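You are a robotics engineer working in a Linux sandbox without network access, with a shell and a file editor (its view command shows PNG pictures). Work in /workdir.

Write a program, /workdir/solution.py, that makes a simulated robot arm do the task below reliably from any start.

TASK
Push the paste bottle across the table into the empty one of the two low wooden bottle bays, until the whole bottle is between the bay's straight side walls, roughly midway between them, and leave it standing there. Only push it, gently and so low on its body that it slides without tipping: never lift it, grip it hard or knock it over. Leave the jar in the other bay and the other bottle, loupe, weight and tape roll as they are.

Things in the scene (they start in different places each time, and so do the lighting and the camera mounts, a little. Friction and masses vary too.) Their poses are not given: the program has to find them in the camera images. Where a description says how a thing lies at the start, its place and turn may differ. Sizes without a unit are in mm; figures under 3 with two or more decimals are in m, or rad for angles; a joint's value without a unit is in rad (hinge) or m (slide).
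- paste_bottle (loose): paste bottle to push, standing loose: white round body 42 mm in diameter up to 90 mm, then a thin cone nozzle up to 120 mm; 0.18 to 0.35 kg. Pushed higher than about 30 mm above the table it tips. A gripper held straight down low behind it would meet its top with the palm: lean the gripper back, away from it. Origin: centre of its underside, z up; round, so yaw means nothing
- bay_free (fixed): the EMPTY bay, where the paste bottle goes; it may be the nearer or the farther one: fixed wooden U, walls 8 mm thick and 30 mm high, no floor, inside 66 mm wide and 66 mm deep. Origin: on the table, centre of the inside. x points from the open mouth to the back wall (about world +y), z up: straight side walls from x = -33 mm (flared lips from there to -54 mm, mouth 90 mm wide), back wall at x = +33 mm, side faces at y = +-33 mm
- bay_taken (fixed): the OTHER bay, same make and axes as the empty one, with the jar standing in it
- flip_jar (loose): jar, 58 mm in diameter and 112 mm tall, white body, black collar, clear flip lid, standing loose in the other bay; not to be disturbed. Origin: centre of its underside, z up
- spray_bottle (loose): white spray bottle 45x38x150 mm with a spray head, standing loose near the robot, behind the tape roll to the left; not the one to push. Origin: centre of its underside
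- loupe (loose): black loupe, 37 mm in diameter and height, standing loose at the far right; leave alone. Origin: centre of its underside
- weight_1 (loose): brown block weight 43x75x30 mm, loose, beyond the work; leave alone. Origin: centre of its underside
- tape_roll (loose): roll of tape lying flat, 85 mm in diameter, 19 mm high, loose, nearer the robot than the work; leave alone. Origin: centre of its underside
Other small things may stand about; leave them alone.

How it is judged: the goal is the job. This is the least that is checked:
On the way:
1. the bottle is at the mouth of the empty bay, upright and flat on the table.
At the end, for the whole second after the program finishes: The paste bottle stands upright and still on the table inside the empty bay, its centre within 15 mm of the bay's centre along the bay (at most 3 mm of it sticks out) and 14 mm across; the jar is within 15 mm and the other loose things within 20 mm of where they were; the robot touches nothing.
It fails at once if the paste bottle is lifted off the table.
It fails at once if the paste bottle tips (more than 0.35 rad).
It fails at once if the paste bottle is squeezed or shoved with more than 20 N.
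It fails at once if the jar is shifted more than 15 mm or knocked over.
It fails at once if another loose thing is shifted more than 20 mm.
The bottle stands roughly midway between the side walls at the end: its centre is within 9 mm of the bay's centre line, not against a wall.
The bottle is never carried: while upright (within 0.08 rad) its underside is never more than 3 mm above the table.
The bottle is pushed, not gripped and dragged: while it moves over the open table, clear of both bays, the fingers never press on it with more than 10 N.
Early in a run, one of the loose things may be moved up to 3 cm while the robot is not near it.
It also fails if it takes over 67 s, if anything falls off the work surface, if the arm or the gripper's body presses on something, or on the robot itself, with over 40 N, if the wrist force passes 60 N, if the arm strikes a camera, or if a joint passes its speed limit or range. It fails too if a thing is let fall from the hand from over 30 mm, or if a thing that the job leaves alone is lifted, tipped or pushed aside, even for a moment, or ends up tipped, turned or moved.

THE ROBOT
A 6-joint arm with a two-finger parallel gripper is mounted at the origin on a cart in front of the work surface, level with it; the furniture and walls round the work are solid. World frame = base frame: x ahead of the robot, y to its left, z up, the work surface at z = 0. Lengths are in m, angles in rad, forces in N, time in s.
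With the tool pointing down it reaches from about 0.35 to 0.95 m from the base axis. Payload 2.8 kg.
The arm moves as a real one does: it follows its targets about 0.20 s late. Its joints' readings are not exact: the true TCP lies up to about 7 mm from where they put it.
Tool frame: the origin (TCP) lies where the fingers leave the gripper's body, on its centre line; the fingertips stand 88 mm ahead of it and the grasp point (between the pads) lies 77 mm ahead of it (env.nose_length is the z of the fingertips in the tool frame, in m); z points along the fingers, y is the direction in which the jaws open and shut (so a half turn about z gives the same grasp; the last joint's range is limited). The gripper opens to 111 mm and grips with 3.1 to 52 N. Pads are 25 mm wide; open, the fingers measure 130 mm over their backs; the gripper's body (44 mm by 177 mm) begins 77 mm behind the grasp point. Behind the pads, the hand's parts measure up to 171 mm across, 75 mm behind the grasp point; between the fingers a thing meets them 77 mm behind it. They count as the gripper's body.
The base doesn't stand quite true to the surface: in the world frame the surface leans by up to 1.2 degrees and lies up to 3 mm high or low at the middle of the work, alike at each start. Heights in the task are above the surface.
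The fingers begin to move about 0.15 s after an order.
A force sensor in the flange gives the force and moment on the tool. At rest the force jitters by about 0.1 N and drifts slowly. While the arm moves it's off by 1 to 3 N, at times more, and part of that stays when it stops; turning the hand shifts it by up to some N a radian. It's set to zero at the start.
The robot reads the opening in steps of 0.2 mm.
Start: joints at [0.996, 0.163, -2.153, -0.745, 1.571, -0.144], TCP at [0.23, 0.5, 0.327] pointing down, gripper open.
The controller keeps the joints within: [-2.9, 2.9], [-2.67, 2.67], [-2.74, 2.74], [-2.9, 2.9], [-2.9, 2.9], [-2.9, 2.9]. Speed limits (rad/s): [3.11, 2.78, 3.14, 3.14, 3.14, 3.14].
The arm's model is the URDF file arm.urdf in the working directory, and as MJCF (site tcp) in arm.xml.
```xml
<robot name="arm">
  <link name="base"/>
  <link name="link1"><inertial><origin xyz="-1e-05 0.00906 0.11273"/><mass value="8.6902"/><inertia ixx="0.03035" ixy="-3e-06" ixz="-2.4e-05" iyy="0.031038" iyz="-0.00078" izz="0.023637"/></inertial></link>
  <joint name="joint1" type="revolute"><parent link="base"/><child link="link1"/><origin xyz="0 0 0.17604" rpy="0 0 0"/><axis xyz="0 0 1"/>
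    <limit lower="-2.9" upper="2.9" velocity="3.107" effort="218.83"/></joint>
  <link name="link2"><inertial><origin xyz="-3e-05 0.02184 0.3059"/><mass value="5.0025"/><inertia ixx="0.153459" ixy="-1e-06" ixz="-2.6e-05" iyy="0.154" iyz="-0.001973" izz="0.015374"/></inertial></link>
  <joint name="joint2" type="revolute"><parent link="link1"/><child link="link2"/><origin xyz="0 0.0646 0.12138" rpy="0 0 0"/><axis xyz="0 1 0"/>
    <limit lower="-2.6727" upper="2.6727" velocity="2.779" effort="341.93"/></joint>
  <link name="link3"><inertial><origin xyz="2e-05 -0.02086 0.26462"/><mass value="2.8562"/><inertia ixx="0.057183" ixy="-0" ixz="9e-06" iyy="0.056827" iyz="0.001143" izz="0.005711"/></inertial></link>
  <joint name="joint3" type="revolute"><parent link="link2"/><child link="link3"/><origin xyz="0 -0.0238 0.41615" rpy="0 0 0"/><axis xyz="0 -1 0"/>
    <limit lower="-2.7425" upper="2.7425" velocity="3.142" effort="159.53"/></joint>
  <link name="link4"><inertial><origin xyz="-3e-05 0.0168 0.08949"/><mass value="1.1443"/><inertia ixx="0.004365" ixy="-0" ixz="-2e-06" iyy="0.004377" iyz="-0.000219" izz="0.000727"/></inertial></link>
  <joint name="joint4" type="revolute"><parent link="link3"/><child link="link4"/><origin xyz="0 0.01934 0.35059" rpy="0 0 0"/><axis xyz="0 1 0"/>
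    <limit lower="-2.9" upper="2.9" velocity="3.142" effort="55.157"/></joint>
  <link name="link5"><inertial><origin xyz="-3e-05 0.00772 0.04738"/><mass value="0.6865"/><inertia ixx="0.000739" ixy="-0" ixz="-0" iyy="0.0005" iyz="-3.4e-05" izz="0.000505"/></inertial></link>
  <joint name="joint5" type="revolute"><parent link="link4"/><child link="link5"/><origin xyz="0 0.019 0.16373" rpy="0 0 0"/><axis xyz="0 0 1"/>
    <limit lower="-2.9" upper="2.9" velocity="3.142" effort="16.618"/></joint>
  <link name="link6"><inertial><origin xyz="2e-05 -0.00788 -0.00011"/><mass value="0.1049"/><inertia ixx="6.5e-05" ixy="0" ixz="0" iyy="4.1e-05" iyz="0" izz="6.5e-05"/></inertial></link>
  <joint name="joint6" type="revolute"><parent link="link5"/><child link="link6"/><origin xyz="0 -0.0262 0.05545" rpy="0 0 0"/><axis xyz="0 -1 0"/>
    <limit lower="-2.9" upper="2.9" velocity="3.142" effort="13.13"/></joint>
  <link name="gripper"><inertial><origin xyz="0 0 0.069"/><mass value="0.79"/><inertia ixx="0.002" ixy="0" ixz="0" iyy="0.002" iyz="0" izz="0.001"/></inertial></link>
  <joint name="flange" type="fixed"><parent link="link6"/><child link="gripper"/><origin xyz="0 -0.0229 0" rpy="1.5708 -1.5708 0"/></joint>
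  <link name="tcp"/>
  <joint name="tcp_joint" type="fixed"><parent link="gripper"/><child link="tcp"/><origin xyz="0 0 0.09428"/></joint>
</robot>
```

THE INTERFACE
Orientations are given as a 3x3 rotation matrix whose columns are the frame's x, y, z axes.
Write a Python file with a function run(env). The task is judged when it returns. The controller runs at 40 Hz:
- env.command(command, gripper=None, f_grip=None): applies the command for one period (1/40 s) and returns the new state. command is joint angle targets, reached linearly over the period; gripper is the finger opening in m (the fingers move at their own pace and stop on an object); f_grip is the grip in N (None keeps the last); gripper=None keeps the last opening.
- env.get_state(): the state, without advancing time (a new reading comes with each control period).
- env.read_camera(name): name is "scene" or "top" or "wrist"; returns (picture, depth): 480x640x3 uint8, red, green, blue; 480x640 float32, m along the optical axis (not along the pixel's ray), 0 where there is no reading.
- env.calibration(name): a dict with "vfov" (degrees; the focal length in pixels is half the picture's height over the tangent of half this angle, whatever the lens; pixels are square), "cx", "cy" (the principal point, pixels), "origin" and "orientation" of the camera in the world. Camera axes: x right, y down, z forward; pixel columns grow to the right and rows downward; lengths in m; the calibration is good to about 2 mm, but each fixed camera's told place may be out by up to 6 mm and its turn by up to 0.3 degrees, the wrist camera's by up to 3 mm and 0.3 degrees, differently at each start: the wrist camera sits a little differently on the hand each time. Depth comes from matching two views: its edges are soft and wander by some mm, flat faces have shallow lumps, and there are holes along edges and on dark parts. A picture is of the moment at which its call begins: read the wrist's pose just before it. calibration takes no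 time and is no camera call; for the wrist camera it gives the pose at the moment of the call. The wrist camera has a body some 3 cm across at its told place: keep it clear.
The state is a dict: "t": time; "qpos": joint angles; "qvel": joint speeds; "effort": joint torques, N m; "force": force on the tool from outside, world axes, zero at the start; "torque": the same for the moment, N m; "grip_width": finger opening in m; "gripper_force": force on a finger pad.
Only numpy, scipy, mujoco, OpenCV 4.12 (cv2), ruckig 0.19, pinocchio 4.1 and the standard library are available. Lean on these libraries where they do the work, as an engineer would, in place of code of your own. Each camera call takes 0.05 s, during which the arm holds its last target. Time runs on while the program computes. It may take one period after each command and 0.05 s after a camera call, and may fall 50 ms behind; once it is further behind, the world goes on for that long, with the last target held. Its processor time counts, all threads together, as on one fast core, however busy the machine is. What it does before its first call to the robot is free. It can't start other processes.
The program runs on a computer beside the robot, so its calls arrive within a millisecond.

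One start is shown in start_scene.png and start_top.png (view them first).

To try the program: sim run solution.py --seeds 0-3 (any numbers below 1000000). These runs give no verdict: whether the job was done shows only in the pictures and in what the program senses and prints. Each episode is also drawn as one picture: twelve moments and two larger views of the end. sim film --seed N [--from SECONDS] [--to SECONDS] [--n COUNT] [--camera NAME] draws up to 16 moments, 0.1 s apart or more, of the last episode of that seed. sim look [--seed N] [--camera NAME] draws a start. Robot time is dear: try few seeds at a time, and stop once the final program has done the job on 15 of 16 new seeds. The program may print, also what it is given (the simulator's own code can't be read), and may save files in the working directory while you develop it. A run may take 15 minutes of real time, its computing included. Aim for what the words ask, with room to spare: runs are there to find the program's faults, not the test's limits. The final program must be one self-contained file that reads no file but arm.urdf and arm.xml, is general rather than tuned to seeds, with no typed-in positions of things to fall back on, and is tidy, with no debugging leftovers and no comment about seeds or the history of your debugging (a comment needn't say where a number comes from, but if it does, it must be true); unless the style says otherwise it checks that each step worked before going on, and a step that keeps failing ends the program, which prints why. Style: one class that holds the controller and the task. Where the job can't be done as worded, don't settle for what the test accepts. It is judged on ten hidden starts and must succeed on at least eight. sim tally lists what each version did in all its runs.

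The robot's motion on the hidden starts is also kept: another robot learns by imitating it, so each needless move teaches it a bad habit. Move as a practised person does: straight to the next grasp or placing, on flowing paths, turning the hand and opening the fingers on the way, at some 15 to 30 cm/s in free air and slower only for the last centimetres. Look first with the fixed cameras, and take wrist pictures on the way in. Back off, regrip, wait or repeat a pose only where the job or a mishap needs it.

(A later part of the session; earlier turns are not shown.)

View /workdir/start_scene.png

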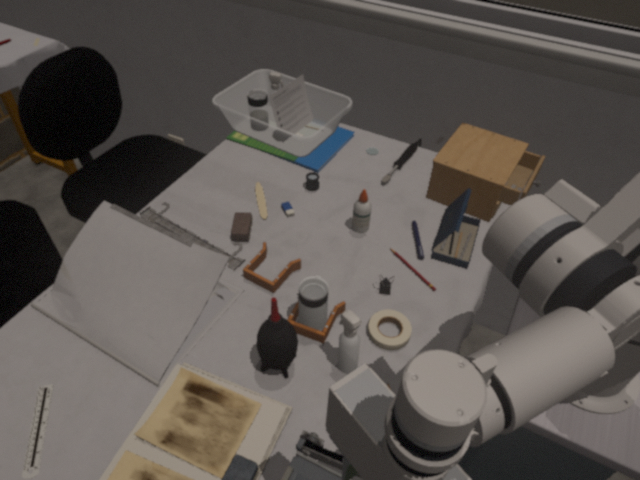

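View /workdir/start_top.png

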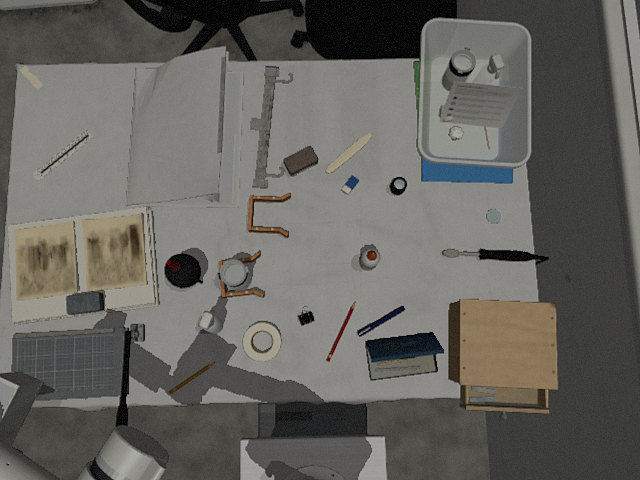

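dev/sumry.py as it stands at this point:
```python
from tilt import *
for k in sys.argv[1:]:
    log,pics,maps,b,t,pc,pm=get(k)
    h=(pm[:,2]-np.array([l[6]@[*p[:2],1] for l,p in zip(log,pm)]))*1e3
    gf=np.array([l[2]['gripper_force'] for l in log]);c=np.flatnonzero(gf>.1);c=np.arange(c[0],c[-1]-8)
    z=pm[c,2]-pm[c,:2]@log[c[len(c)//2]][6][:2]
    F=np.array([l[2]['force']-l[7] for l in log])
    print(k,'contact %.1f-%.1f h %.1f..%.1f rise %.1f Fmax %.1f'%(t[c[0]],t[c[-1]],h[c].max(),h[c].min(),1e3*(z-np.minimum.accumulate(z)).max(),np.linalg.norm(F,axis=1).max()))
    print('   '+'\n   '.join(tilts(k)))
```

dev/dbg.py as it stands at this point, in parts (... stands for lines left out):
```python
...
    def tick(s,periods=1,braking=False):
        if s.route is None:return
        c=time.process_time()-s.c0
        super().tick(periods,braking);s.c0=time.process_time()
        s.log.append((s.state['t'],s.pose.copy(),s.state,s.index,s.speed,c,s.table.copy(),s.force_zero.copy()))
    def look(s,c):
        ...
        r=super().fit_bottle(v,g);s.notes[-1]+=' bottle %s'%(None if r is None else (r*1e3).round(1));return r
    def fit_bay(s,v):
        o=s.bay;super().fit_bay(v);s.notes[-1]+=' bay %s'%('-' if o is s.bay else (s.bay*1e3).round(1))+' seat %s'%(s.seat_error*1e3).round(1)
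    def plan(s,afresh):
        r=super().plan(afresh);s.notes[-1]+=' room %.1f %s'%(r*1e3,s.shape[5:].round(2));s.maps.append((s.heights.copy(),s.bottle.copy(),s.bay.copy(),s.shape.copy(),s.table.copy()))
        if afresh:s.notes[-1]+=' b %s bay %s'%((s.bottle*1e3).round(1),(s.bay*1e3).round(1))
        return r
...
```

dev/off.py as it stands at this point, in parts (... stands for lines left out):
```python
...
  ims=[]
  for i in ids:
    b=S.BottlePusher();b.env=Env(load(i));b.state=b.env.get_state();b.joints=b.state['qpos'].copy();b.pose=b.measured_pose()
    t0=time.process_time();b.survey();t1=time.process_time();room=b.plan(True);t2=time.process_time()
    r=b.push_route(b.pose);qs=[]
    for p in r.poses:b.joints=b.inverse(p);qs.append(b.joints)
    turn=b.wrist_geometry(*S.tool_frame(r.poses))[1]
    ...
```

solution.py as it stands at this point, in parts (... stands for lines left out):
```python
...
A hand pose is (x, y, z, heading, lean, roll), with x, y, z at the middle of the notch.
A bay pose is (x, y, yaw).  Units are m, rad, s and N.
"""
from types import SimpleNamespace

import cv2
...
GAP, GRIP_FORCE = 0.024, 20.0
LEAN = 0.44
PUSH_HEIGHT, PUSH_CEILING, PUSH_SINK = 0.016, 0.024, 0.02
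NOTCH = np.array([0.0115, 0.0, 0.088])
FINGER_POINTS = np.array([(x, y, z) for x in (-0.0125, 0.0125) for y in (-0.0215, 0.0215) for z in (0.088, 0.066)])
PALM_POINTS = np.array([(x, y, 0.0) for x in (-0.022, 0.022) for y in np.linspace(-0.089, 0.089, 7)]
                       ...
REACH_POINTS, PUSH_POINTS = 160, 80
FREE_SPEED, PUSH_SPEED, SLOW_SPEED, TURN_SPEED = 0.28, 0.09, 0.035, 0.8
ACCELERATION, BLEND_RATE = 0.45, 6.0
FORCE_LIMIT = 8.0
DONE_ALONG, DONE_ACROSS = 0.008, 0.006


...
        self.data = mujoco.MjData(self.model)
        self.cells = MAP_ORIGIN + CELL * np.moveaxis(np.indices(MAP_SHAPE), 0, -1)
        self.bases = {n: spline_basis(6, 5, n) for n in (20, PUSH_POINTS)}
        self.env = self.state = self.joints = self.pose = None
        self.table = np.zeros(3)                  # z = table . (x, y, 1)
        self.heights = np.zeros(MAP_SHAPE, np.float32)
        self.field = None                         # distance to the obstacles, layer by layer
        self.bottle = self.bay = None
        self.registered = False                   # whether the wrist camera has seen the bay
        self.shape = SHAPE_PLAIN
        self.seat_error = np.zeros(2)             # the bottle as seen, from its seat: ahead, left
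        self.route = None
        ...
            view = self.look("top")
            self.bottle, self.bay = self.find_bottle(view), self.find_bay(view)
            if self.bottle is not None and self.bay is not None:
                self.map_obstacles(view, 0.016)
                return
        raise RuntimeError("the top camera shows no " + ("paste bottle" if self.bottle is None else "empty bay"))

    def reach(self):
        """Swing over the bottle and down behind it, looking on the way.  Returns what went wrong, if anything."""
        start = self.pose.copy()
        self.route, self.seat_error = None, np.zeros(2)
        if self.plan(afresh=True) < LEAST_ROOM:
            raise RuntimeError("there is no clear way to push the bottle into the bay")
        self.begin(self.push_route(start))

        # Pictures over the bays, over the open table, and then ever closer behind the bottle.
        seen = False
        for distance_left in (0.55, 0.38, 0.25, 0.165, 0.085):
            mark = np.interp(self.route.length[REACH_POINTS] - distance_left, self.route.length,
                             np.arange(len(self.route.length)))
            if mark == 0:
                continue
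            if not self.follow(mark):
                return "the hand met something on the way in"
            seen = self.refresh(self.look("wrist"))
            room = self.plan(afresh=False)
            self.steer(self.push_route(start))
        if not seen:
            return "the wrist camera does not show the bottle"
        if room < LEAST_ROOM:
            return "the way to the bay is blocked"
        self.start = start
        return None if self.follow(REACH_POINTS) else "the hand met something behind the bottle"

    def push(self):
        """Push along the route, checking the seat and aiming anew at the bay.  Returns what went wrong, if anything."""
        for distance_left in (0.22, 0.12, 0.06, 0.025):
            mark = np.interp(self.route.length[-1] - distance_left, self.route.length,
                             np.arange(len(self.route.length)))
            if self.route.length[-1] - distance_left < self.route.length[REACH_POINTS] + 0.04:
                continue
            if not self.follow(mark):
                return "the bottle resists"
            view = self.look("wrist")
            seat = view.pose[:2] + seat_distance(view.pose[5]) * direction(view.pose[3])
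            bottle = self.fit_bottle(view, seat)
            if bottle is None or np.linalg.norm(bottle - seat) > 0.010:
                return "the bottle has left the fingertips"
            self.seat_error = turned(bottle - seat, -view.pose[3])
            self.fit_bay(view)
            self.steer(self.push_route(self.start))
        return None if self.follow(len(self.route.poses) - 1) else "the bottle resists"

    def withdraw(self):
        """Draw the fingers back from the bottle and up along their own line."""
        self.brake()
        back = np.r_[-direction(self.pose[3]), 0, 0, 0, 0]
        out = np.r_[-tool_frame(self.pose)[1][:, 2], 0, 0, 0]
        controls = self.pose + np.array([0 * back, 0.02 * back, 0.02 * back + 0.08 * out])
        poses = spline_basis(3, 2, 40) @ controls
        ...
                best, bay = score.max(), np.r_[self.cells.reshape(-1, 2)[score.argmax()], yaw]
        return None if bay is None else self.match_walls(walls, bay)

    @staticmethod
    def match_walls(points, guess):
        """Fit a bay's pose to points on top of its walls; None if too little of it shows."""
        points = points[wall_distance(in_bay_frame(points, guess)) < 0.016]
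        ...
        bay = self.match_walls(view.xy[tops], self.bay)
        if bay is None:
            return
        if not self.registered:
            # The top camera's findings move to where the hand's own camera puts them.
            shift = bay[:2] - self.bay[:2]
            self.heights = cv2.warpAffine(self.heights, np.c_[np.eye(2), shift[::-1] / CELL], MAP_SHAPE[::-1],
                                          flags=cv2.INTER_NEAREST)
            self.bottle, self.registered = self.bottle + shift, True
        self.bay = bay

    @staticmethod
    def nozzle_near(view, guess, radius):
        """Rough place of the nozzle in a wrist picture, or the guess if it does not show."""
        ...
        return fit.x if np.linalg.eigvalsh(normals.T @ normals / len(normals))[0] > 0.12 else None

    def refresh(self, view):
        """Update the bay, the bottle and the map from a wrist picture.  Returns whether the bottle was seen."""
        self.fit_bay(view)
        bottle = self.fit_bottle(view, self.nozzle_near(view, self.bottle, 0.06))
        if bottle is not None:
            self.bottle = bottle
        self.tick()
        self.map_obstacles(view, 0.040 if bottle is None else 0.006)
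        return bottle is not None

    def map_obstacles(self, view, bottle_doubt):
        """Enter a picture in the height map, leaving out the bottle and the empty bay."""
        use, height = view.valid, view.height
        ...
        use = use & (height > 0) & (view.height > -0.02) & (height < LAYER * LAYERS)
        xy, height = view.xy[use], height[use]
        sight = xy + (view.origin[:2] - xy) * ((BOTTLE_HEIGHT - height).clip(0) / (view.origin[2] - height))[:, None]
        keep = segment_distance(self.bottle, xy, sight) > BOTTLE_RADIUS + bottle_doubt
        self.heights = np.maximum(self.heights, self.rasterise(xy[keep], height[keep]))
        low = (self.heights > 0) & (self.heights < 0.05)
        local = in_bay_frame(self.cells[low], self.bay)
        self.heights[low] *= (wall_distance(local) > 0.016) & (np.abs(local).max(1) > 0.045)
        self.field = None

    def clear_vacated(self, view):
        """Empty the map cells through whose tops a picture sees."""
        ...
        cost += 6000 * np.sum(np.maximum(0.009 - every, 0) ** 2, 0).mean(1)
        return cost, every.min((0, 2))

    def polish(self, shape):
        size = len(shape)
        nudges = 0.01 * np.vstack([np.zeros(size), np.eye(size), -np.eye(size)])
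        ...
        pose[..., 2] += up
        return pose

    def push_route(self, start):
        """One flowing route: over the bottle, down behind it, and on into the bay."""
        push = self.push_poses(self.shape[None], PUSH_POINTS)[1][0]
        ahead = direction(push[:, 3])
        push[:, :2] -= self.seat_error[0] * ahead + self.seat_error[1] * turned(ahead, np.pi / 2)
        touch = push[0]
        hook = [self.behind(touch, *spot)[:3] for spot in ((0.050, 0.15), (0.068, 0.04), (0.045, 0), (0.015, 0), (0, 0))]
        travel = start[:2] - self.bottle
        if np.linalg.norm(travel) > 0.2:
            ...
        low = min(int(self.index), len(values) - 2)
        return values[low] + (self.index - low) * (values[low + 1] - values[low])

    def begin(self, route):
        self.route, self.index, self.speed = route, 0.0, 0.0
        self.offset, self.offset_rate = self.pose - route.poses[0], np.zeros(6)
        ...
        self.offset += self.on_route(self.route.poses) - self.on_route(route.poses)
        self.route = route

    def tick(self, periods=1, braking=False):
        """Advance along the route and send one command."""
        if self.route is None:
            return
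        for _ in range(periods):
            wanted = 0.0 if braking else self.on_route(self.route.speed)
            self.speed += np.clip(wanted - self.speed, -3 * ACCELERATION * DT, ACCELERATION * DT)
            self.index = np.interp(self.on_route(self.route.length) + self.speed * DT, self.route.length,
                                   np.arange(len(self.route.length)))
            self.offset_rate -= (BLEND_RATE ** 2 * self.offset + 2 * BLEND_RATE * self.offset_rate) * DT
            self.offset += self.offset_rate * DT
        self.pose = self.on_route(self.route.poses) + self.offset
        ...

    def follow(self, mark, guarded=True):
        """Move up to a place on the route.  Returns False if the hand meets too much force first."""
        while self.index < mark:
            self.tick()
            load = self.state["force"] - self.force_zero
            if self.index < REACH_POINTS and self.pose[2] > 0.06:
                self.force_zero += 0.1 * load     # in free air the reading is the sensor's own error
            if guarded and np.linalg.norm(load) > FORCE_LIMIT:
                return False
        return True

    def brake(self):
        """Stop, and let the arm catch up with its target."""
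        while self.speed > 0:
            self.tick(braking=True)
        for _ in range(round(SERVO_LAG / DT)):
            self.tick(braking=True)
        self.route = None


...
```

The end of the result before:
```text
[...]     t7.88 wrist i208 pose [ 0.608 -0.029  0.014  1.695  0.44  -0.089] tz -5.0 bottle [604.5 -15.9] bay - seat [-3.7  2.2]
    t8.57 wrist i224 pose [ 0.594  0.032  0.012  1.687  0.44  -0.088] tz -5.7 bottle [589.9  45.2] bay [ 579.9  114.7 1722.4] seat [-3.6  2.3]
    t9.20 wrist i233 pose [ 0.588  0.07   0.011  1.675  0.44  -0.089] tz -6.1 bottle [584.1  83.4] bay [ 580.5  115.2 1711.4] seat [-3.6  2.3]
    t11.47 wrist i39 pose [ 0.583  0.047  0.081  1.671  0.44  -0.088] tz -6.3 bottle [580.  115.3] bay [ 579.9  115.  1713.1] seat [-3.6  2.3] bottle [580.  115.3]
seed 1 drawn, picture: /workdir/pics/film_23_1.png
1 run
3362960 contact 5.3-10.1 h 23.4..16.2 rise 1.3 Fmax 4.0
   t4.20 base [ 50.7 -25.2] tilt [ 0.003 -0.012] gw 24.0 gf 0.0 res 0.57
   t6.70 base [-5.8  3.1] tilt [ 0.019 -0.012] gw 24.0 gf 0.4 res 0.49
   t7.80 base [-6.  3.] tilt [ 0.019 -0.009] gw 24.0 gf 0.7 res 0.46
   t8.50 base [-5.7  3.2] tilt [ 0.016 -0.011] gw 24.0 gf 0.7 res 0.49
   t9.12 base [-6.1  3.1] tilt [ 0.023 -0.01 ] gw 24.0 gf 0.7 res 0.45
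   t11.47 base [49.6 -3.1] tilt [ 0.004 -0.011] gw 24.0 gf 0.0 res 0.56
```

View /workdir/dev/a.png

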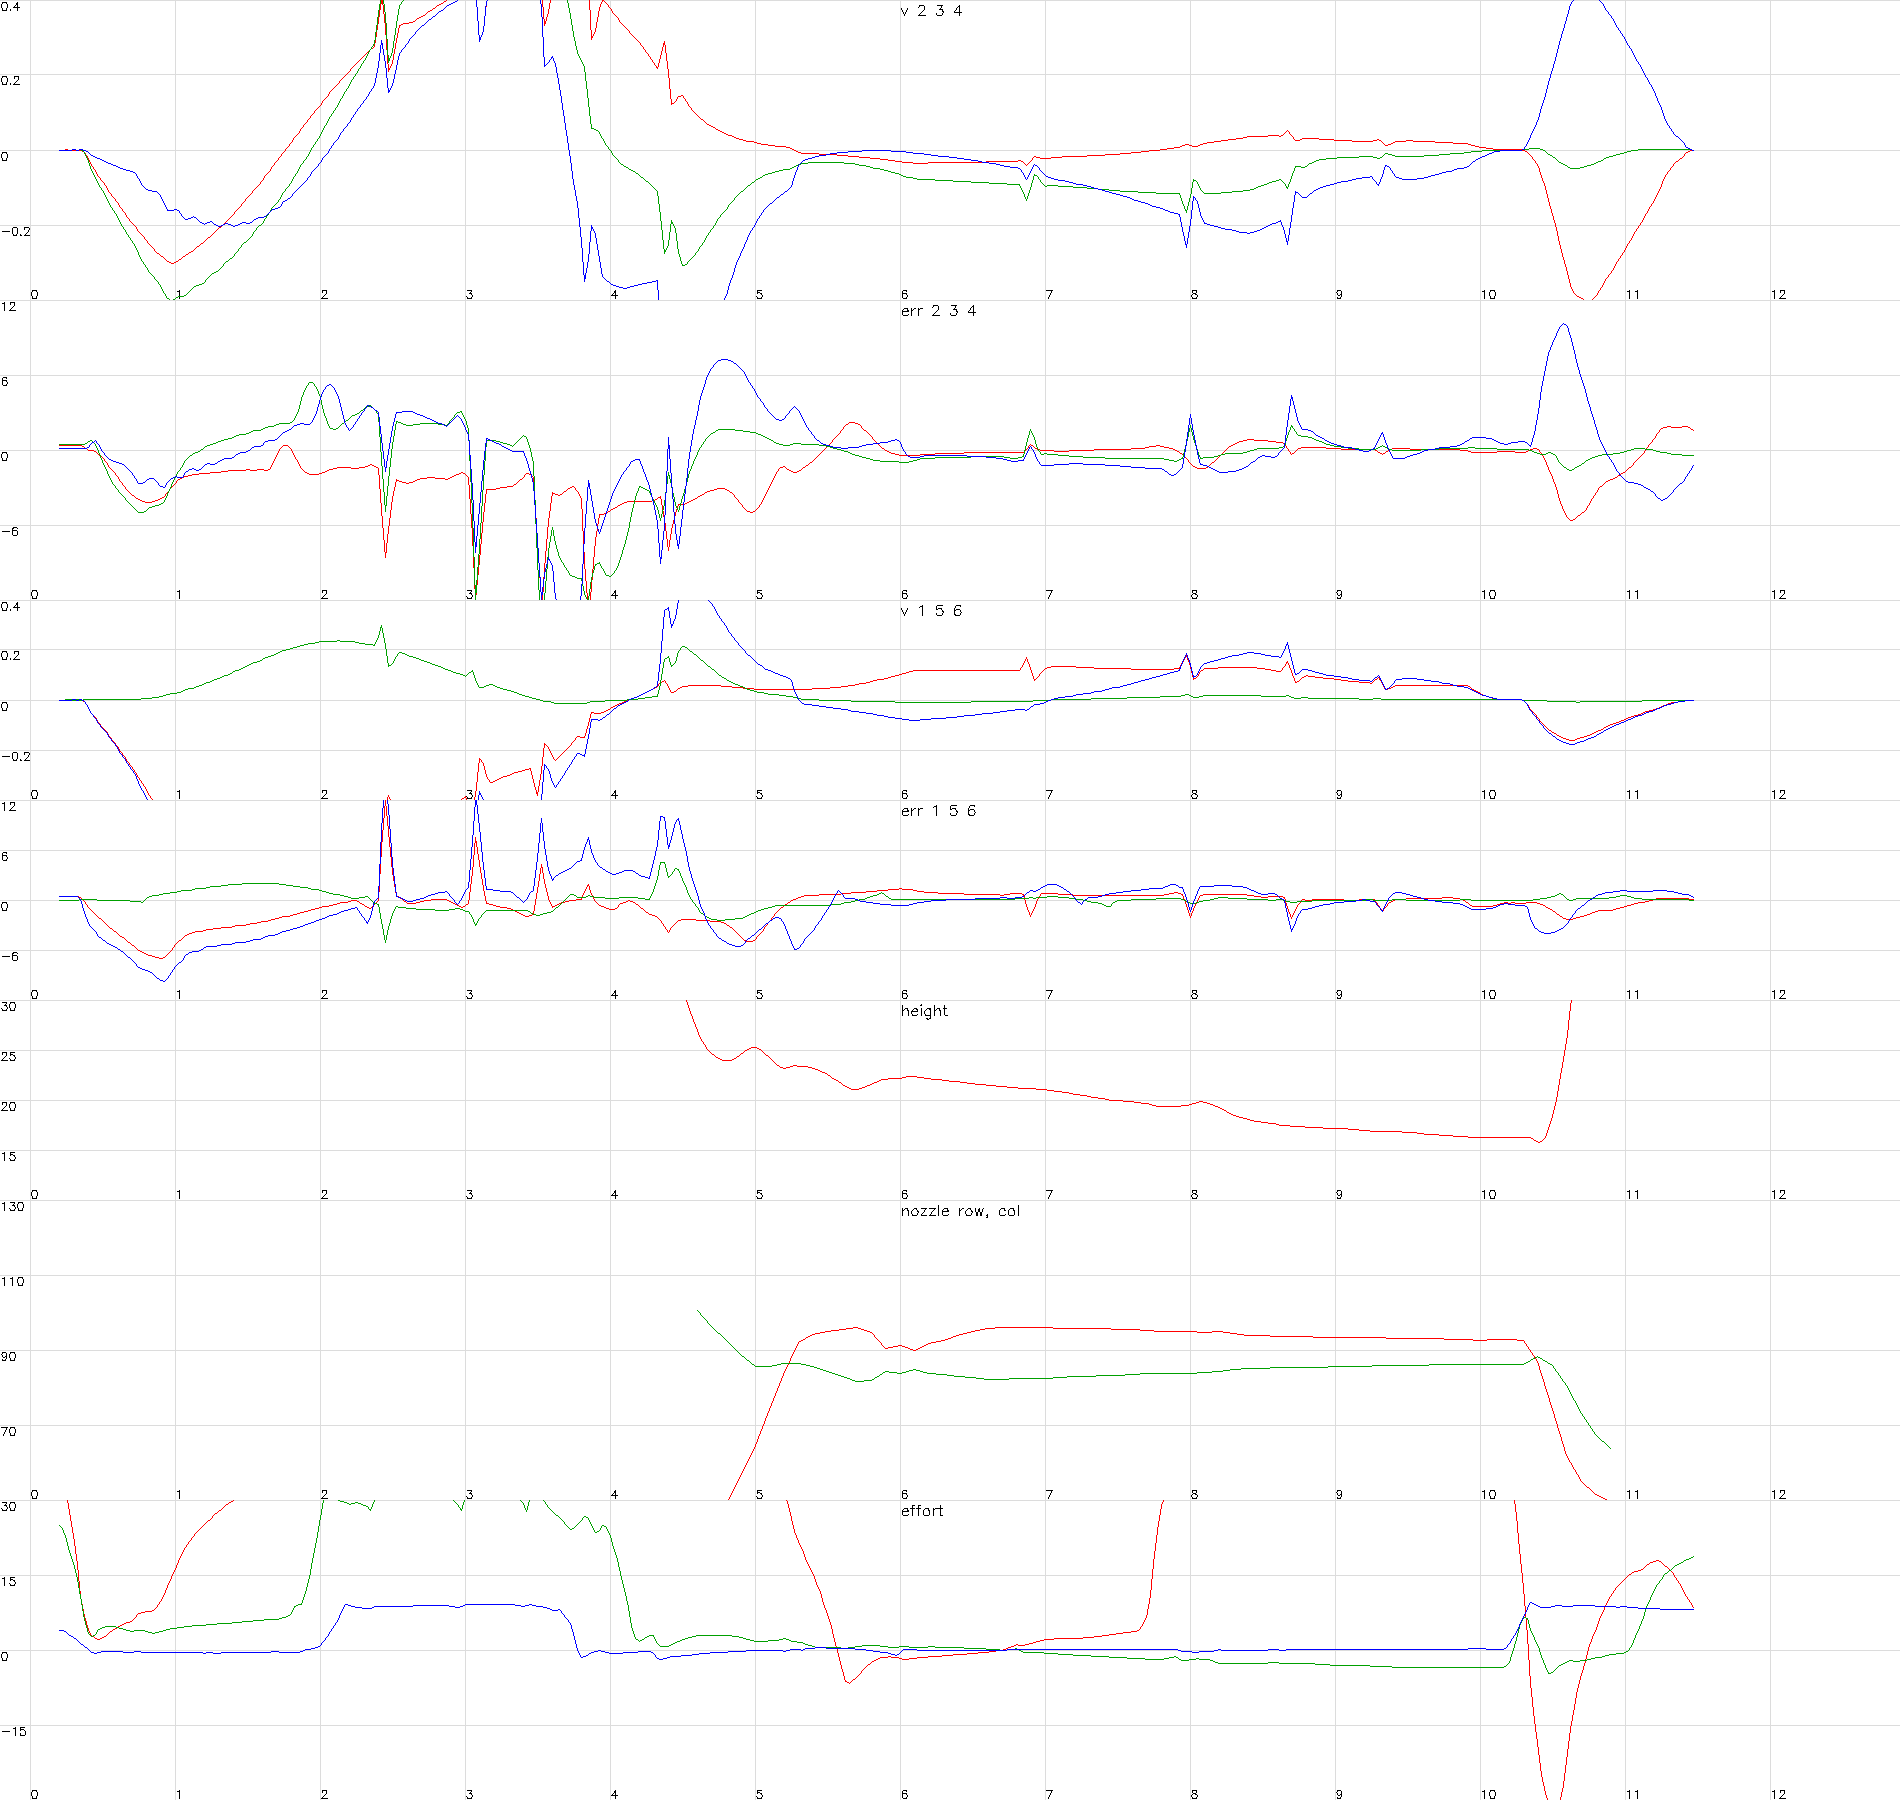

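```bash
cd /workdir; python - <<'E'
s=open('solution.py').read()
def rep(a,b):
    global s
    assert s.count(a)==1,a
    s=s.replace(a,b)
a=s.index("    def reach(self)");b=s.index("    def withdraw")
s=s[:a]+'''    def reach(self):
        """Swing over the bottle and down behind it, looking on the way.  Returns what went wrong, if anything."""
        self.start, self.seat_error = self.pose.copy(), np.zeros(2)
        room = self.plan()
        if room < 0:
            raise RuntimeError("there is no clear way to push the bottle into the bay")
        self.begin(self.push_route())
        for distance_left in REACH_PICTURES:
            mark = self.index_at(self.route.length[REACH_POINTS] - distance_left)
            if mark == 0:
                continue
            if not self.follow(mark):
                return "the hand met something on the way in"
            self.refresh(self.look("wrist"))
            self.steer(self.push_route())
            room = self.plan()
            self.steer(self.push_route())
        if not self.bottle_seen:
            return "the wrist camera does not show the bottle"
        if room < LEAST_ROOM:
            return "the way to the bay is too tight"
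        return None if self.follow(REACH_POINTS) else "the hand met something behind the bottle"

    def push(self):
        """Push along the route, checking the seat and aiming anew at the bay.  Returns what went wrong, if anything."""
        for distance_left in PUSH_PICTURES:
            if distance_left > self.route.length[-1] - self.route.length[REACH_POINTS] - 0.04:
                continue
            if not self.follow(self.index_at(self.route.length[-1] - distance_left)):
                return "the bottle resists"
            view = self.look("wrist")
            seat = view.pose[:2] + seat_distance(view.pose[5]) * direction(view.pose[3])
            bottle = self.fit_bottle(view, seat)
            if bottle is None or np.linalg.norm(bottle - seat) > 0.010:
                return "the bottle leans or has left the fingertips"
            self.seat_error = turned(bottle - seat, -view.pose[3])
            self.fit_bay(view)
            self.steer(self.push_route())
            self.tick()
            self.map_obstacles(view, bottle, 0.008)
            if self.lane_blocked():
                return "something lies in the bottle's way"
        return None if self.follow(len(self.route.poses) - 1) else "the bottle resists"

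    def lane_blocked(self):
        poses = self.route.poses[int(self.index)::3]
        lane = poses[:, :2] + seat_distance(poses[:, 5:]) * direction(poses[:, 3])
        gaps = np.linalg.norm(self.cells[self.heights > 0][:, None] - lane, axis=-1).min(1)
        return np.sum(gaps < BOTTLE_RADIUS) >= 4

'''+s[b:]
rep("def push_route(self, start):","def push_route(self):")
rep("        touch = push[0]\n","        start, touch = self.start, push[0]\n")
rep("self.map_obstacles(view, 0.016)","self.map_obstacles(view, self.bottle, 0.016)")
rep('''Update the bay, the bottle and the map from a wrist picture.  Returns whether the bottle was seen.''','Update the bay, the bottle and the map from a wrist picture.')
rep('''            self.bottle = bottle
        self.tick()
        self.map_obstacles(view, 0.040 if bottle is None else 0.006)
        return bottle is not None
''','''            self.bottle, self.bottle_seen = bottle, True
        self.tick()
        self.map_obstacles(view, self.bottle, 0.040 if bottle is None else 0.006)
''')
rep("def map_obstacles(self, view, bottle_doubt):","def map_obstacles(self, view, bottle, bottle_doubt):")
rep("segment_distance(self.bottle, xy, sight)","segment_distance(bottle, xy, sight)")
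rep('''        self.registered = False                   # whether the wrist camera has seen the bay
''','''        self.bottle_seen = self.bay_seen = False  # by the wrist camera
''')
rep("if not self.registered:","if not self.bay_seen:")
rep("            self.bottle, self.registered = self.bottle + shift, True\n        self.bay = bay","            if not self.bottle_seen:\n                self.bottle = self.bottle + shift\n        self.bay, self.bay_seen = bay, True")
rep("self.env = self.state = self.joints = self.pose = None","self.env = self.state = self.joints = self.pose = self.start = None")
rep("FORCE_LIMIT = 8.0\n","REACH_PICTURES = (0.55, 0.38, 0.25, 0.175, 0.10)  # distances before the touch\nPUSH_PICTURES = (0.26, 0.19, 0.12, 0.06, 0.025)   # distances before the end\nFORCE_LIMIT = 9.0\n")
a=s.index("    def polish(");b=s.index("    @staticmethod\n    def behind")
s=s[:a]+'''    def polish(self, shape, speed_limit):
        """Improve a shape locally, keeping the arm on the move meanwhile."""
        size = len(shape)
        nudges = 0.01 * np.vstack([np.zeros(size), np.eye(size), -np.eye(size)])
        calls = itertools.count(1)

        def cost_and_slope(x):
            if next(calls) % 6 == 0:
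                self.tick(speed_limit=speed_limit)
            cost = self.judge(x + nudges)[0]
            return cost[0], (cost[1:-size] - cost[-size:]) / 0.02

        return minimize(cost_and_slope, shape, jac=True, method="SLSQP", bounds=list(zip(SHAPE_LOW, SHAPE_HIGH)),
                        options={"maxiter": 15, "ftol": 2e-5})

    def plan(self):
        """Choose the shape of the push.  Returns the least room that it leaves."""
        self.build_field()
        best = self.polish(self.shape, FREE_SPEED)
        if self.judge(best.x[None])[1][0] < LEAST_ROOM:
            trials = np.random.default_rng(0).uniform(SHAPE_LOW, SHAPE_HIGH, (4, 100, len(SHAPE_PLAIN)))
            for batch in 0.7 * trials + 0.3 * SHAPE_PLAIN:
                self.tick(speed_limit=PUSH_SPEED)
                other = self.polish(batch[self.judge(batch)[0].argmin()], PUSH_SPEED)
                best = min(best, other, key=lambda result: result.fun)
        self.shape = best.x
        return self.judge(best.x[None])[1][0]

'''+s[b:]
rep("        self.field = None\n\n    def clear","\n    def clear")
rep("from types import","import itertools\nfrom types import")
rep("def tick(self, periods=1, braking=False):","def tick(self, periods=1, speed_limit=FREE_SPEED):")
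rep("wanted = 0.0 if braking else self.on_route(self.route.speed)","wanted = min(speed_limit, self.on_route(self.route.speed))")
rep('''            self.index = np.interp(self.on_route(self.route.length) + self.speed * DT, self.route.length,
                                   np.arange(len(self.route.length)))
''','''            self.index = self.index_at(self.on_route(self.route.length) + self.speed * DT)
''')
rep('''    def begin(self''','''    def index_at(self, length):
        return np.interp(length, self.route.length, np.arange(len(self.route.length)))

    def begin(self''')
s=s.replace("self.tick(braking=True)","self.tick(speed_limit=0.0)")
rep('''        while self.index < mark:
            self.tick()
            load = self.state["force"] - self.force_zero
            if self.index < REACH_POINTS and self.pose[2] > 0.06:
                self.force_zero += 0.1 * load     # in free air the reading is the sensor's own error
''','''        load = np.zeros(3)
        while self.index < mark:
            self.tick()
            load += 0.4 * (self.state["force"] - self.force_zero - load)
            if self.pose[2] > 0.06:
                self.force_zero += 0.05 * load    # in free air the reading is the sensor's own error
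''')
rep('''        """Stop, and let the arm catch up with its target."""
        while self.speed > 0:
            self.tick(speed_limit=0.0)
        for _ in range(round(SERVO_LAG / DT)):
            self.tick(speed_limit=0.0)
''','''        """Stop, and let the arm catch up with its target."""
        while self.speed > 0:
            self.tick(speed_limit=0.0)
        for _ in range(round(SERVO_LAG / DT)):
            self.tick(speed_limit=0.0)
''')
rep("NOTCH = np.array([0.0115,","NOTCH = np.array([0.009,")
open('solution.py','w').write(s)
d=open('dev/dbg.py').read()
d=d.replace("braking=False","speed_limit=S.FREE_SPEED").replace("periods,braking","periods,speed_limit").replace("def plan(s,afresh):","def plan(s):\n        afresh=s.route is None").replace("plan(afresh)","plan()")
open('dev/dbg.py','w').write(d)
E
sed -i 's/b.plan(True)/b.plan();b.start=b.pose/; s/b.push_route(b.pose)/b.push_route()/' dev/off.py; OMP_NUM_THREADS=1 python dev/off.py; for s in 13 7 4 28; do sim run dev/dbg.py --seeds $s; done; python dev/sumry.py 3366041 3376459 3385165 3079161
```

```text
0 [ 0.62  -0.163] [0.485 0.146 1.619] room 10.0 [-0.02 -0.01  0.01 -0.04  0.27 -0.07  0.   -0.06] t 0.29 0.17 q6 -2.73 2.73 T 9.4
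1 [ 0.617 -0.192] [0.581 0.125 1.71 ] room 11.0 [ 0.02 -0.01  0.   -0.    0.29 -0.02 -0.01 -0.01] t 0.23 0.12 q6 -2.29 2.29 T 9.2
2 [ 0.576 -0.096] [0.501 0.165 1.449] room 9.9 [ 0.02  0.01 -0.06 -0.06  0.19 -0.12  0.05 -0.01] t 0.12 0.09 q6 -2.50 2.50 T 8.4
3 [ 0.586 -0.168] [0.61  0.139 1.6  ] room 11.0 [ 0.    0.   -0.    0.02  0.29  0.02 -0.02  0.  ] t 0.13 0.13 q6 -2.18 2.17 T 8.9
4 [ 0.629 -0.042] [0.494 0.171 1.439] room 6.1 [ 0.04  0.18  0.03 -0.1   0.35 -0.22 -0.01  0.06] t 0.17 0.22 q6 -2.77 2.77 T 8.3
5 [ 0.659 -0.162] [0.634 0.112 1.503] room 8.5 [ 0.03 -0.04  0.01 -0.02  0.12 -0.23  0.09 -0.05] t 0.28 0.71 q6 -2.04 2.04 T 8.7
6 [ 0.615 -0.12 ] [0.512 0.113 1.533] room 9.5 [ 0.    0.02 -0.04 -0.03  0.19 -0.13  0.07 -0.04] t 0.15 0.14 q6 -2.66 2.66 T 8.4
7 [ 0.592 -0.136] [0.606 0.127 1.493] room 8.9 [-0.06 -0.06  0.08 -0.26  0.18  0.11  0.06  0.01] t 0.14 0.14 q6 -2.18 2.18 T 8.4
9 [ 0.615 -0.081] [0.625 0.132 1.658] room 10.5 [ 0.    0.   -0.    0.02  0.29  0.04 -0.04  0.  ] t 0.20 0.10 q6 -2.05 2.05 T 7.7
11 [ 0.561 -0.194] [0.442 0.158 1.43 ] room 8.8 [ 0.01  0.02 -0.09 -0.07  0.1  -0.09  0.1   0.  ] t 0.17 0.14 q6 -2.66 2.66 T 9.8
13 [ 0.595 -0.08 ] [0.625 0.201 1.496] room 4.0 [-0.03 -0.03 -0.11 -0.13  0.14  0.09  0.05  0.35] t 0.19 0.19 q6 -1.92 1.92 T 8.4
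15 [ 0.603 -0.153] [0.49  0.124 1.437] room 9.2 [ 0.06  0.07 -0.03 -0.06  0.19 -0.12  0.07 -0.07] t 0.13 0.10 q6 -2.71 2.71 T 9.0
19 [ 0.56 -0.15] [0.645 0.091 1.44 ] room 10.1 [ 0.01  0.   -0.01  0.03  0.27  0.06 -0.06  0.  ] t 0.16 0.10 q6 -1.90 1.90 T 8.2
20 [ 0.549 -0.18 ] [0.604 0.057 1.575] room 9.5 [ 0.04 -0.02 -0.01  0.03  0.26  0.05 -0.07 -0.  ] t 0.20 0.21 q6 -2.01 2.01 T 8.2
23 [ 0.631 -0.104] [0.476 0.119 1.449] room 8.5 [ 0.05  0.17 -0.02  0.02  0.11 -0.27  0.11  0.01] t 0.15 0.20 q6 -2.71 2.71 T 8.7
25 [ 0.643 -0.147] [0.453 0.141 1.53 ] room 7.6 [ 0.12  0.17  0.    0.05  0.21 -0.3  -0.05 -0.13] t 0.11 0.17 q6 -2.75 2.75 T 9.7
26 [ 0.602 -0.153] [0.562 0.055 1.634] room 10.9 [-0.01 -0.01 -0.   -0.03  0.27 -0.09  0.03 -0.02] t 0.12 0.12 q6 -2.36 2.36 T 7.9
27 [ 0.615 -0.106] [0.654 0.111 1.527] room 10.5 [ 0.    0.   -0.    0.02  0.28  0.04 -0.04  0.  ] t 0.14 0.08 q6 -1.96 1.96 T 7.8
28 [ 0.601 -0.034] [0.504 0.107 1.435] room 8.0 [ 0.    0.14 -0.04  0.06  0.2  -0.3   0.11  0.  ] t 0.14 0.14 q6 -2.72 2.72 T 7.3
31 [ 0.524 -0.16 ] [0.652 0.044 1.566] room 8.7 [ 0.02 -0.02 -0.07  0.07  0.18  0.21 -0.1   0.  ] t 0.13 0.14 q6 -1.77 1.77 T 8.1
seed 13: ran (14.37 s, 0.53 s of it while the program computed)
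  peaks (forces smoothed over 0.04 s; joint_speed as a share of its limit): {'wrist_N': 0.84, 'joint_speed': 0.29}
  printed:
    Attempt failed: the way to the bay is too tight
    Attempt failed: the way to the bay is too tight
    Attempt failed: the way to the bay is too tight
    Stopped: the push failed 3 times
    ID 3366041
    t0.00 top i0 pose [ 0.233  0.508  0.238  1.14  -0.002  0.   ] tz 1.7 room 4.0 [0.09 0.05 0.35] b [594.9 -80. ] bay [ 625.2  201.1 1495.7]
    t1.84 wrist i17 pose [0.404 0.23  0.23  1.23  0.153 0.121] tz -6.7 bay - seat [0. 0.] bottle None room 2.1 [0.16 0.25 0.23]
    t2.87 wrist i31 pose [0.502 0.066 0.215 1.331 0.304 0.211] tz -4.5 bay [ 619.   198.5 1492.1] seat [0. 0.] bottle None room 1.6 [0.22 0.25 0.26]
    t3.69 wrist i50 pose [ 0.558 -0.06   0.187  1.437  0.393  0.21 ] tz -2.8 bay - seat [0. 0.] bottle None room 1.3 [0.22 0.26 0.26]
    t4.47 wrist i80 pose [ 0.579 -0.144  0.141  1.472  0.433  0.255] tz -1.8 bay - seat [0. 0.] bottle [ 586.3 -109.8] room 1.3 [0.2  0.26 0.26]
    t5.14 wrist i113 pose [ 0.579 -0.179  0.068  1.466  0.44   0.26 ] tz -1.5 bay - seat [0. 0.] bottle [ 586.4 -110.2] room 1.3 [0.2  0.26 0.26]
    t7.29 wrist i39 pose [ 0.596 -0.197  0.092  1.474  0.44   0.261] tz -1.3 bottle [ 586.5 -110.2] bay - seat [0. 0.] bottle [ 586.5 -110.2] room 1.3 [0.2  0.26 0.26] b [ 586.5 -110.2] bay [ 619.   198.5 1492.1]
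    t7.96 wrist i30 pose [ 0.595 -0.198  0.09   1.473  0.438  0.257] tz -1.3 bay - seat [0. 0.] bottle [ 586.6 -110.2] room 1.3 [0.2  0.26 0.26]
    t10.13 wrist i39 pose [ 0.595 -0.208  0.094  1.468  0.44   0.261] tz -1.1 bottle [ 586.6 -110.3] bay - seat [0. 0.] bottle [ 586.6 -110.3] room 1.3 [0.2  0.26 0.26] b [ 586.6 -110.3] bay [ 619.   198.5 1492.1]
    t10.80 wrist i31 pose [ 0.593 -0.207  0.09   1.468  0.438  0.257] tz -1.1 bay - seat [0. 0.] bottle [ 586.6 -110.3] room 1.3 [0.2  0.26 0.26]
    t13.03 wrist i39 pose [ 0.595 -0.204  0.093  1.467  0.44   0.261] tz -1.2 bottle [ 586.7 -110.2] bay - seat [0. 0.] bottle [ 586.7 -110.2]
seed 13 drawn, picture: /workdir/pics/film_24_13.png
1 run
seed 7: ran (15.06 s, 0.48 s of it while the program computed)
  peaks (forces smoothed over 0.04 s; joint_speed as a share of its limit): {'wrist_N': 1.58, 'joint_speed': 0.36}
  printed:
    Attempt failed: the way to the bay is too tight
    Done: the bottle stands -0.3 mm along and -0.2 mm across the bay
    ID 3376459
    t0.00 top i0 pose [ 0.233  0.508  0.238  1.14  -0.002  0.   ] tz -12.2 room 8.9 [0.11 0.06 0.01] b [ 592.  -135.7] bay [ 606.   126.9 1492.6]
    t2.43 wrist i18 pose [ 4.170e-01  1.810e-01  2.300e-01  1.197e+00  1.780e-01 -1.000e-03] tz -9.4 bay [ 598.6  124.7 1499.8] seat [0. 0.] bottle None room 8.6 [0.11 0.06 0.03]
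    t3.03 wrist i32 pose [0.491 0.032 0.214 1.21  0.3   0.009] tz -7.3 bay [ 597.6  125.  1493.6] seat [0. 0.] bottle None room 8.6 [0.11 0.06 0.03]
    t3.51 wrist i54 pose [ 0.54  -0.089  0.191  1.197  0.383  0.019] tz -5.6 bay [ 597.8  124.4 1489.7] seat [0. 0.] bottle None room 8.6 [0.11 0.06 0.03]
    t3.78 wrist i76 pose [ 0.557 -0.16   0.17   1.197  0.415  0.016] tz -4.7 bay - seat [0. 0.] bottle [ 570.9 -143.5] room 8.5 [0.13 0.08 0.01]
    t4.13 wrist i102 pose [ 0.555 -0.209  0.106  1.182  0.436  0.022] tz -3.7 bay - seat [0. 0.] bottle [ 571.2 -142.7] room 2.4 [-0.01  0.09 -0.1 ]
    t6.38 wrist i39 pose [ 0.517 -0.211  0.089  0.931  0.44  -0.042] tz -3.6 bottle [ 571.3 -142.1] bay - seat [0. 0.] bottle [ 571.3 -142.1] room 7.5 [-0.06  0.03 -0.2 ] b [ 571.3 -142.1] bay [ 597.8  124.4 1489.7]
    t6.81 wrist i30 pose [ 0.519 -0.213  0.087  0.936  0.439 -0.053] tz -3.6 bay - seat [0. 0.] bottle [ 571.4 -142.1] room 6.0 [-0.02  0.1  -0.22]
    t9.33 wrist i184 pose [ 0.603 -0.091  0.016  1.2    0.439 -0.222] tz -3.9 bottle [607.2 -73.8] bay - seat [-0.1  2.1]
    t10.11 wrist i202 pose [ 0.623 -0.025  0.016  1.697  0.438 -0.223] tz -4.7 bottle [618.5  -7.6] bay - seat [0.  1.8]
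    t10.81 wrist i219 pose [ 0.613  0.037  0.014  1.877  0.44  -0.221] tz -5.4 bottle [606.2  52.9] bay [ 600.   124.1 1505.3] seat [0.1 1.6]
    t11.46 wrist i231 pose [ 0.604  0.076  0.012  1.762  0.441 -0.221] tz -5.7 bottle [599.   92.8] bay [ 600.3  124.3 1497.8] seat [-0.1  1.7]
    t13.71 wrist i39 pose [ 0.588  0.053  0.081  1.593  0.44  -0.221] tz -6.0 bottle [599.8 124.2] bay [ 599.7  124.5 1489. ] seat [-0.1  1.7] bottle [599.8 124.2]
seed 7 drawn, picture: /workdir/pics/film_25_7.png
1 run
seed 4: ran (7.81 s, 0.41 s of it while the program computed)
  peaks (forces smoothed over 0.04 s; joint_speed as a share of its limit): {'wrist_N': 1.17, 'joint_speed': 0.44}
  printed:
    Attempt failed: the way to the bay is too tight
    Stopped: there is no clear way to push the bottle into the bay
    ID 3385165
    t0.00 top i0 pose [ 0.233  0.508  0.238  1.14  -0.002  0.   ] tz -7.8 room 6.1 [-0.22 -0.01  0.06] b [628.9 -41.6] bay [ 494.2  171.3 1438.5]
    t1.92 wrist i17 pose [0.424 0.244 0.229 1.609 0.152 0.022] tz -10.4 bay [ 493.9  171.6 1450.7] seat [0. 0.] bottle None room 6.8 [-0.22 -0.01  0.06]
    t2.54 wrist i32 pose [0.527 0.103 0.213 2.026 0.285 0.04 ] tz -7.8 bay [ 494.8  169.9 1450.2] seat [0. 0.] bottle None room 6.8 [-0.22 -0.01  0.06]
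    t2.99 wrist i54 pose [0.603 0.005 0.191 2.285 0.372 0.051] tz -6.1 bay [ 495.2  169.4 1444.9] seat [0. 0.] bottle [650.7 -50. ] room 5.8 [-0.22 -0.05  0.12]
    t3.27 wrist i76 pose [ 0.652 -0.05   0.17   2.4    0.409  0.055] tz -5.2 bay - seat [0. 0.] bottle [650.6 -50.1] room 6.9 [-0.25 -0.04  0.07]
    t3.62 wrist i101 pose [ 0.702 -0.089  0.106  2.497  0.433  0.081] tz -4.5 bay - seat [0. 0.] bottle [651.3 -50.6] room -3.7 [-0.3  -0.04 -0.06]
    t6.19 wrist i39 pose [ 0.696 -0.11   0.089  2.217  0.44   0.006] tz -4.5 bottle [650.8 -50.4] bay - seat [0. 0.] bottle [650.8 -50.4] room -4.7 [-0.28 -0.04 -0.05] b [650.8 -50.4] bay [ 495.2  169.4 1444.9]
seed 4 drawn, picture: /workdir/pics/film_26_4.png
1 run
seed 28: ran (7.64 s, 0.34 s of it while the program computed)
  peaks (forces smoothed over 0.04 s; joint_speed as a share of its limit): {'wrist_N': 0.95, 'joint_speed': 0.44}
  printed:
    Attempt failed: the way to the bay is too tight
    Stopped: there is no clear way to push the bottle into the bay
    ID 3079161
    t0.00 top i0 pose [ 0.233  0.508  0.238  1.14  -0.002  0.   ] tz -7.0 room 8.0 [-0.3   0.11  0.  ] b [601.2 -34.3] bay [ 503.5  106.7 1434.8]
    t1.77 wrist i17 pose [ 0.406  0.256  0.231  1.54   0.143 -0.   ] tz -12.4 bay - seat [0. 0.] bottle None room 8.1 [-0.3   0.11 -0.01]
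    t2.39 wrist i32 pose [ 0.503  0.113  0.214  1.935  0.28  -0.003] tz -9.7 bay [ 499.6  101.1 1433.8] seat [0. 0.] bottle None room 8.1 [-0.3   0.11 -0.01]
    t2.87 wrist i55 pose [ 0.578  0.005  0.188  2.199  0.373 -0.008] tz -7.6 bay [ 500.6  100.5 1438.9] seat [0. 0.] bottle None room 8.2 [-0.3   0.1  -0.02]
    t3.14 wrist i77 pose [ 0.621 -0.054  0.164  2.303  0.409 -0.011] tz -6.5 bay [ 500.3   99.9 1437.2] seat [0. 0.] bottle [598.2 -41.7] room 8.3 [-0.3   0.1  -0.02]
    t3.49 wrist i102 pose [ 0.649 -0.092  0.097  2.358  0.439 -0.013] tz -5.5 bay - seat [0. 0.] bottle [598.6 -41.1] room 1.7 [-0.3   0.07 -0.17]
    t6.02 wrist i39 pose [ 0.639 -0.106  0.086  2.216  0.44  -0.092] tz -5.4 bottle [598.5 -40.9] bay - seat [0. 0.] bottle [598.5 -40.9] room -2.4 [-0.3   0.04 -0.21] b [598.5 -40.9] bay [ 500.3   99.9 1437.2]
seed 28 drawn, picture: /workdir/pics/film_27_28.png
1 run
Traceback (most recent call last):
  File "/workdir/dev/sumry.py", line 5, in <module>
    gf=np.array([l[2]['gripper_force'] for l in log]);c=np.flatnonzero(gf>.1);c=np.arange(c[0],c[-1]-8)
                                                                                          ~^^^
IndexError: index 0 is out of bounds for axis 0 with size 0
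```

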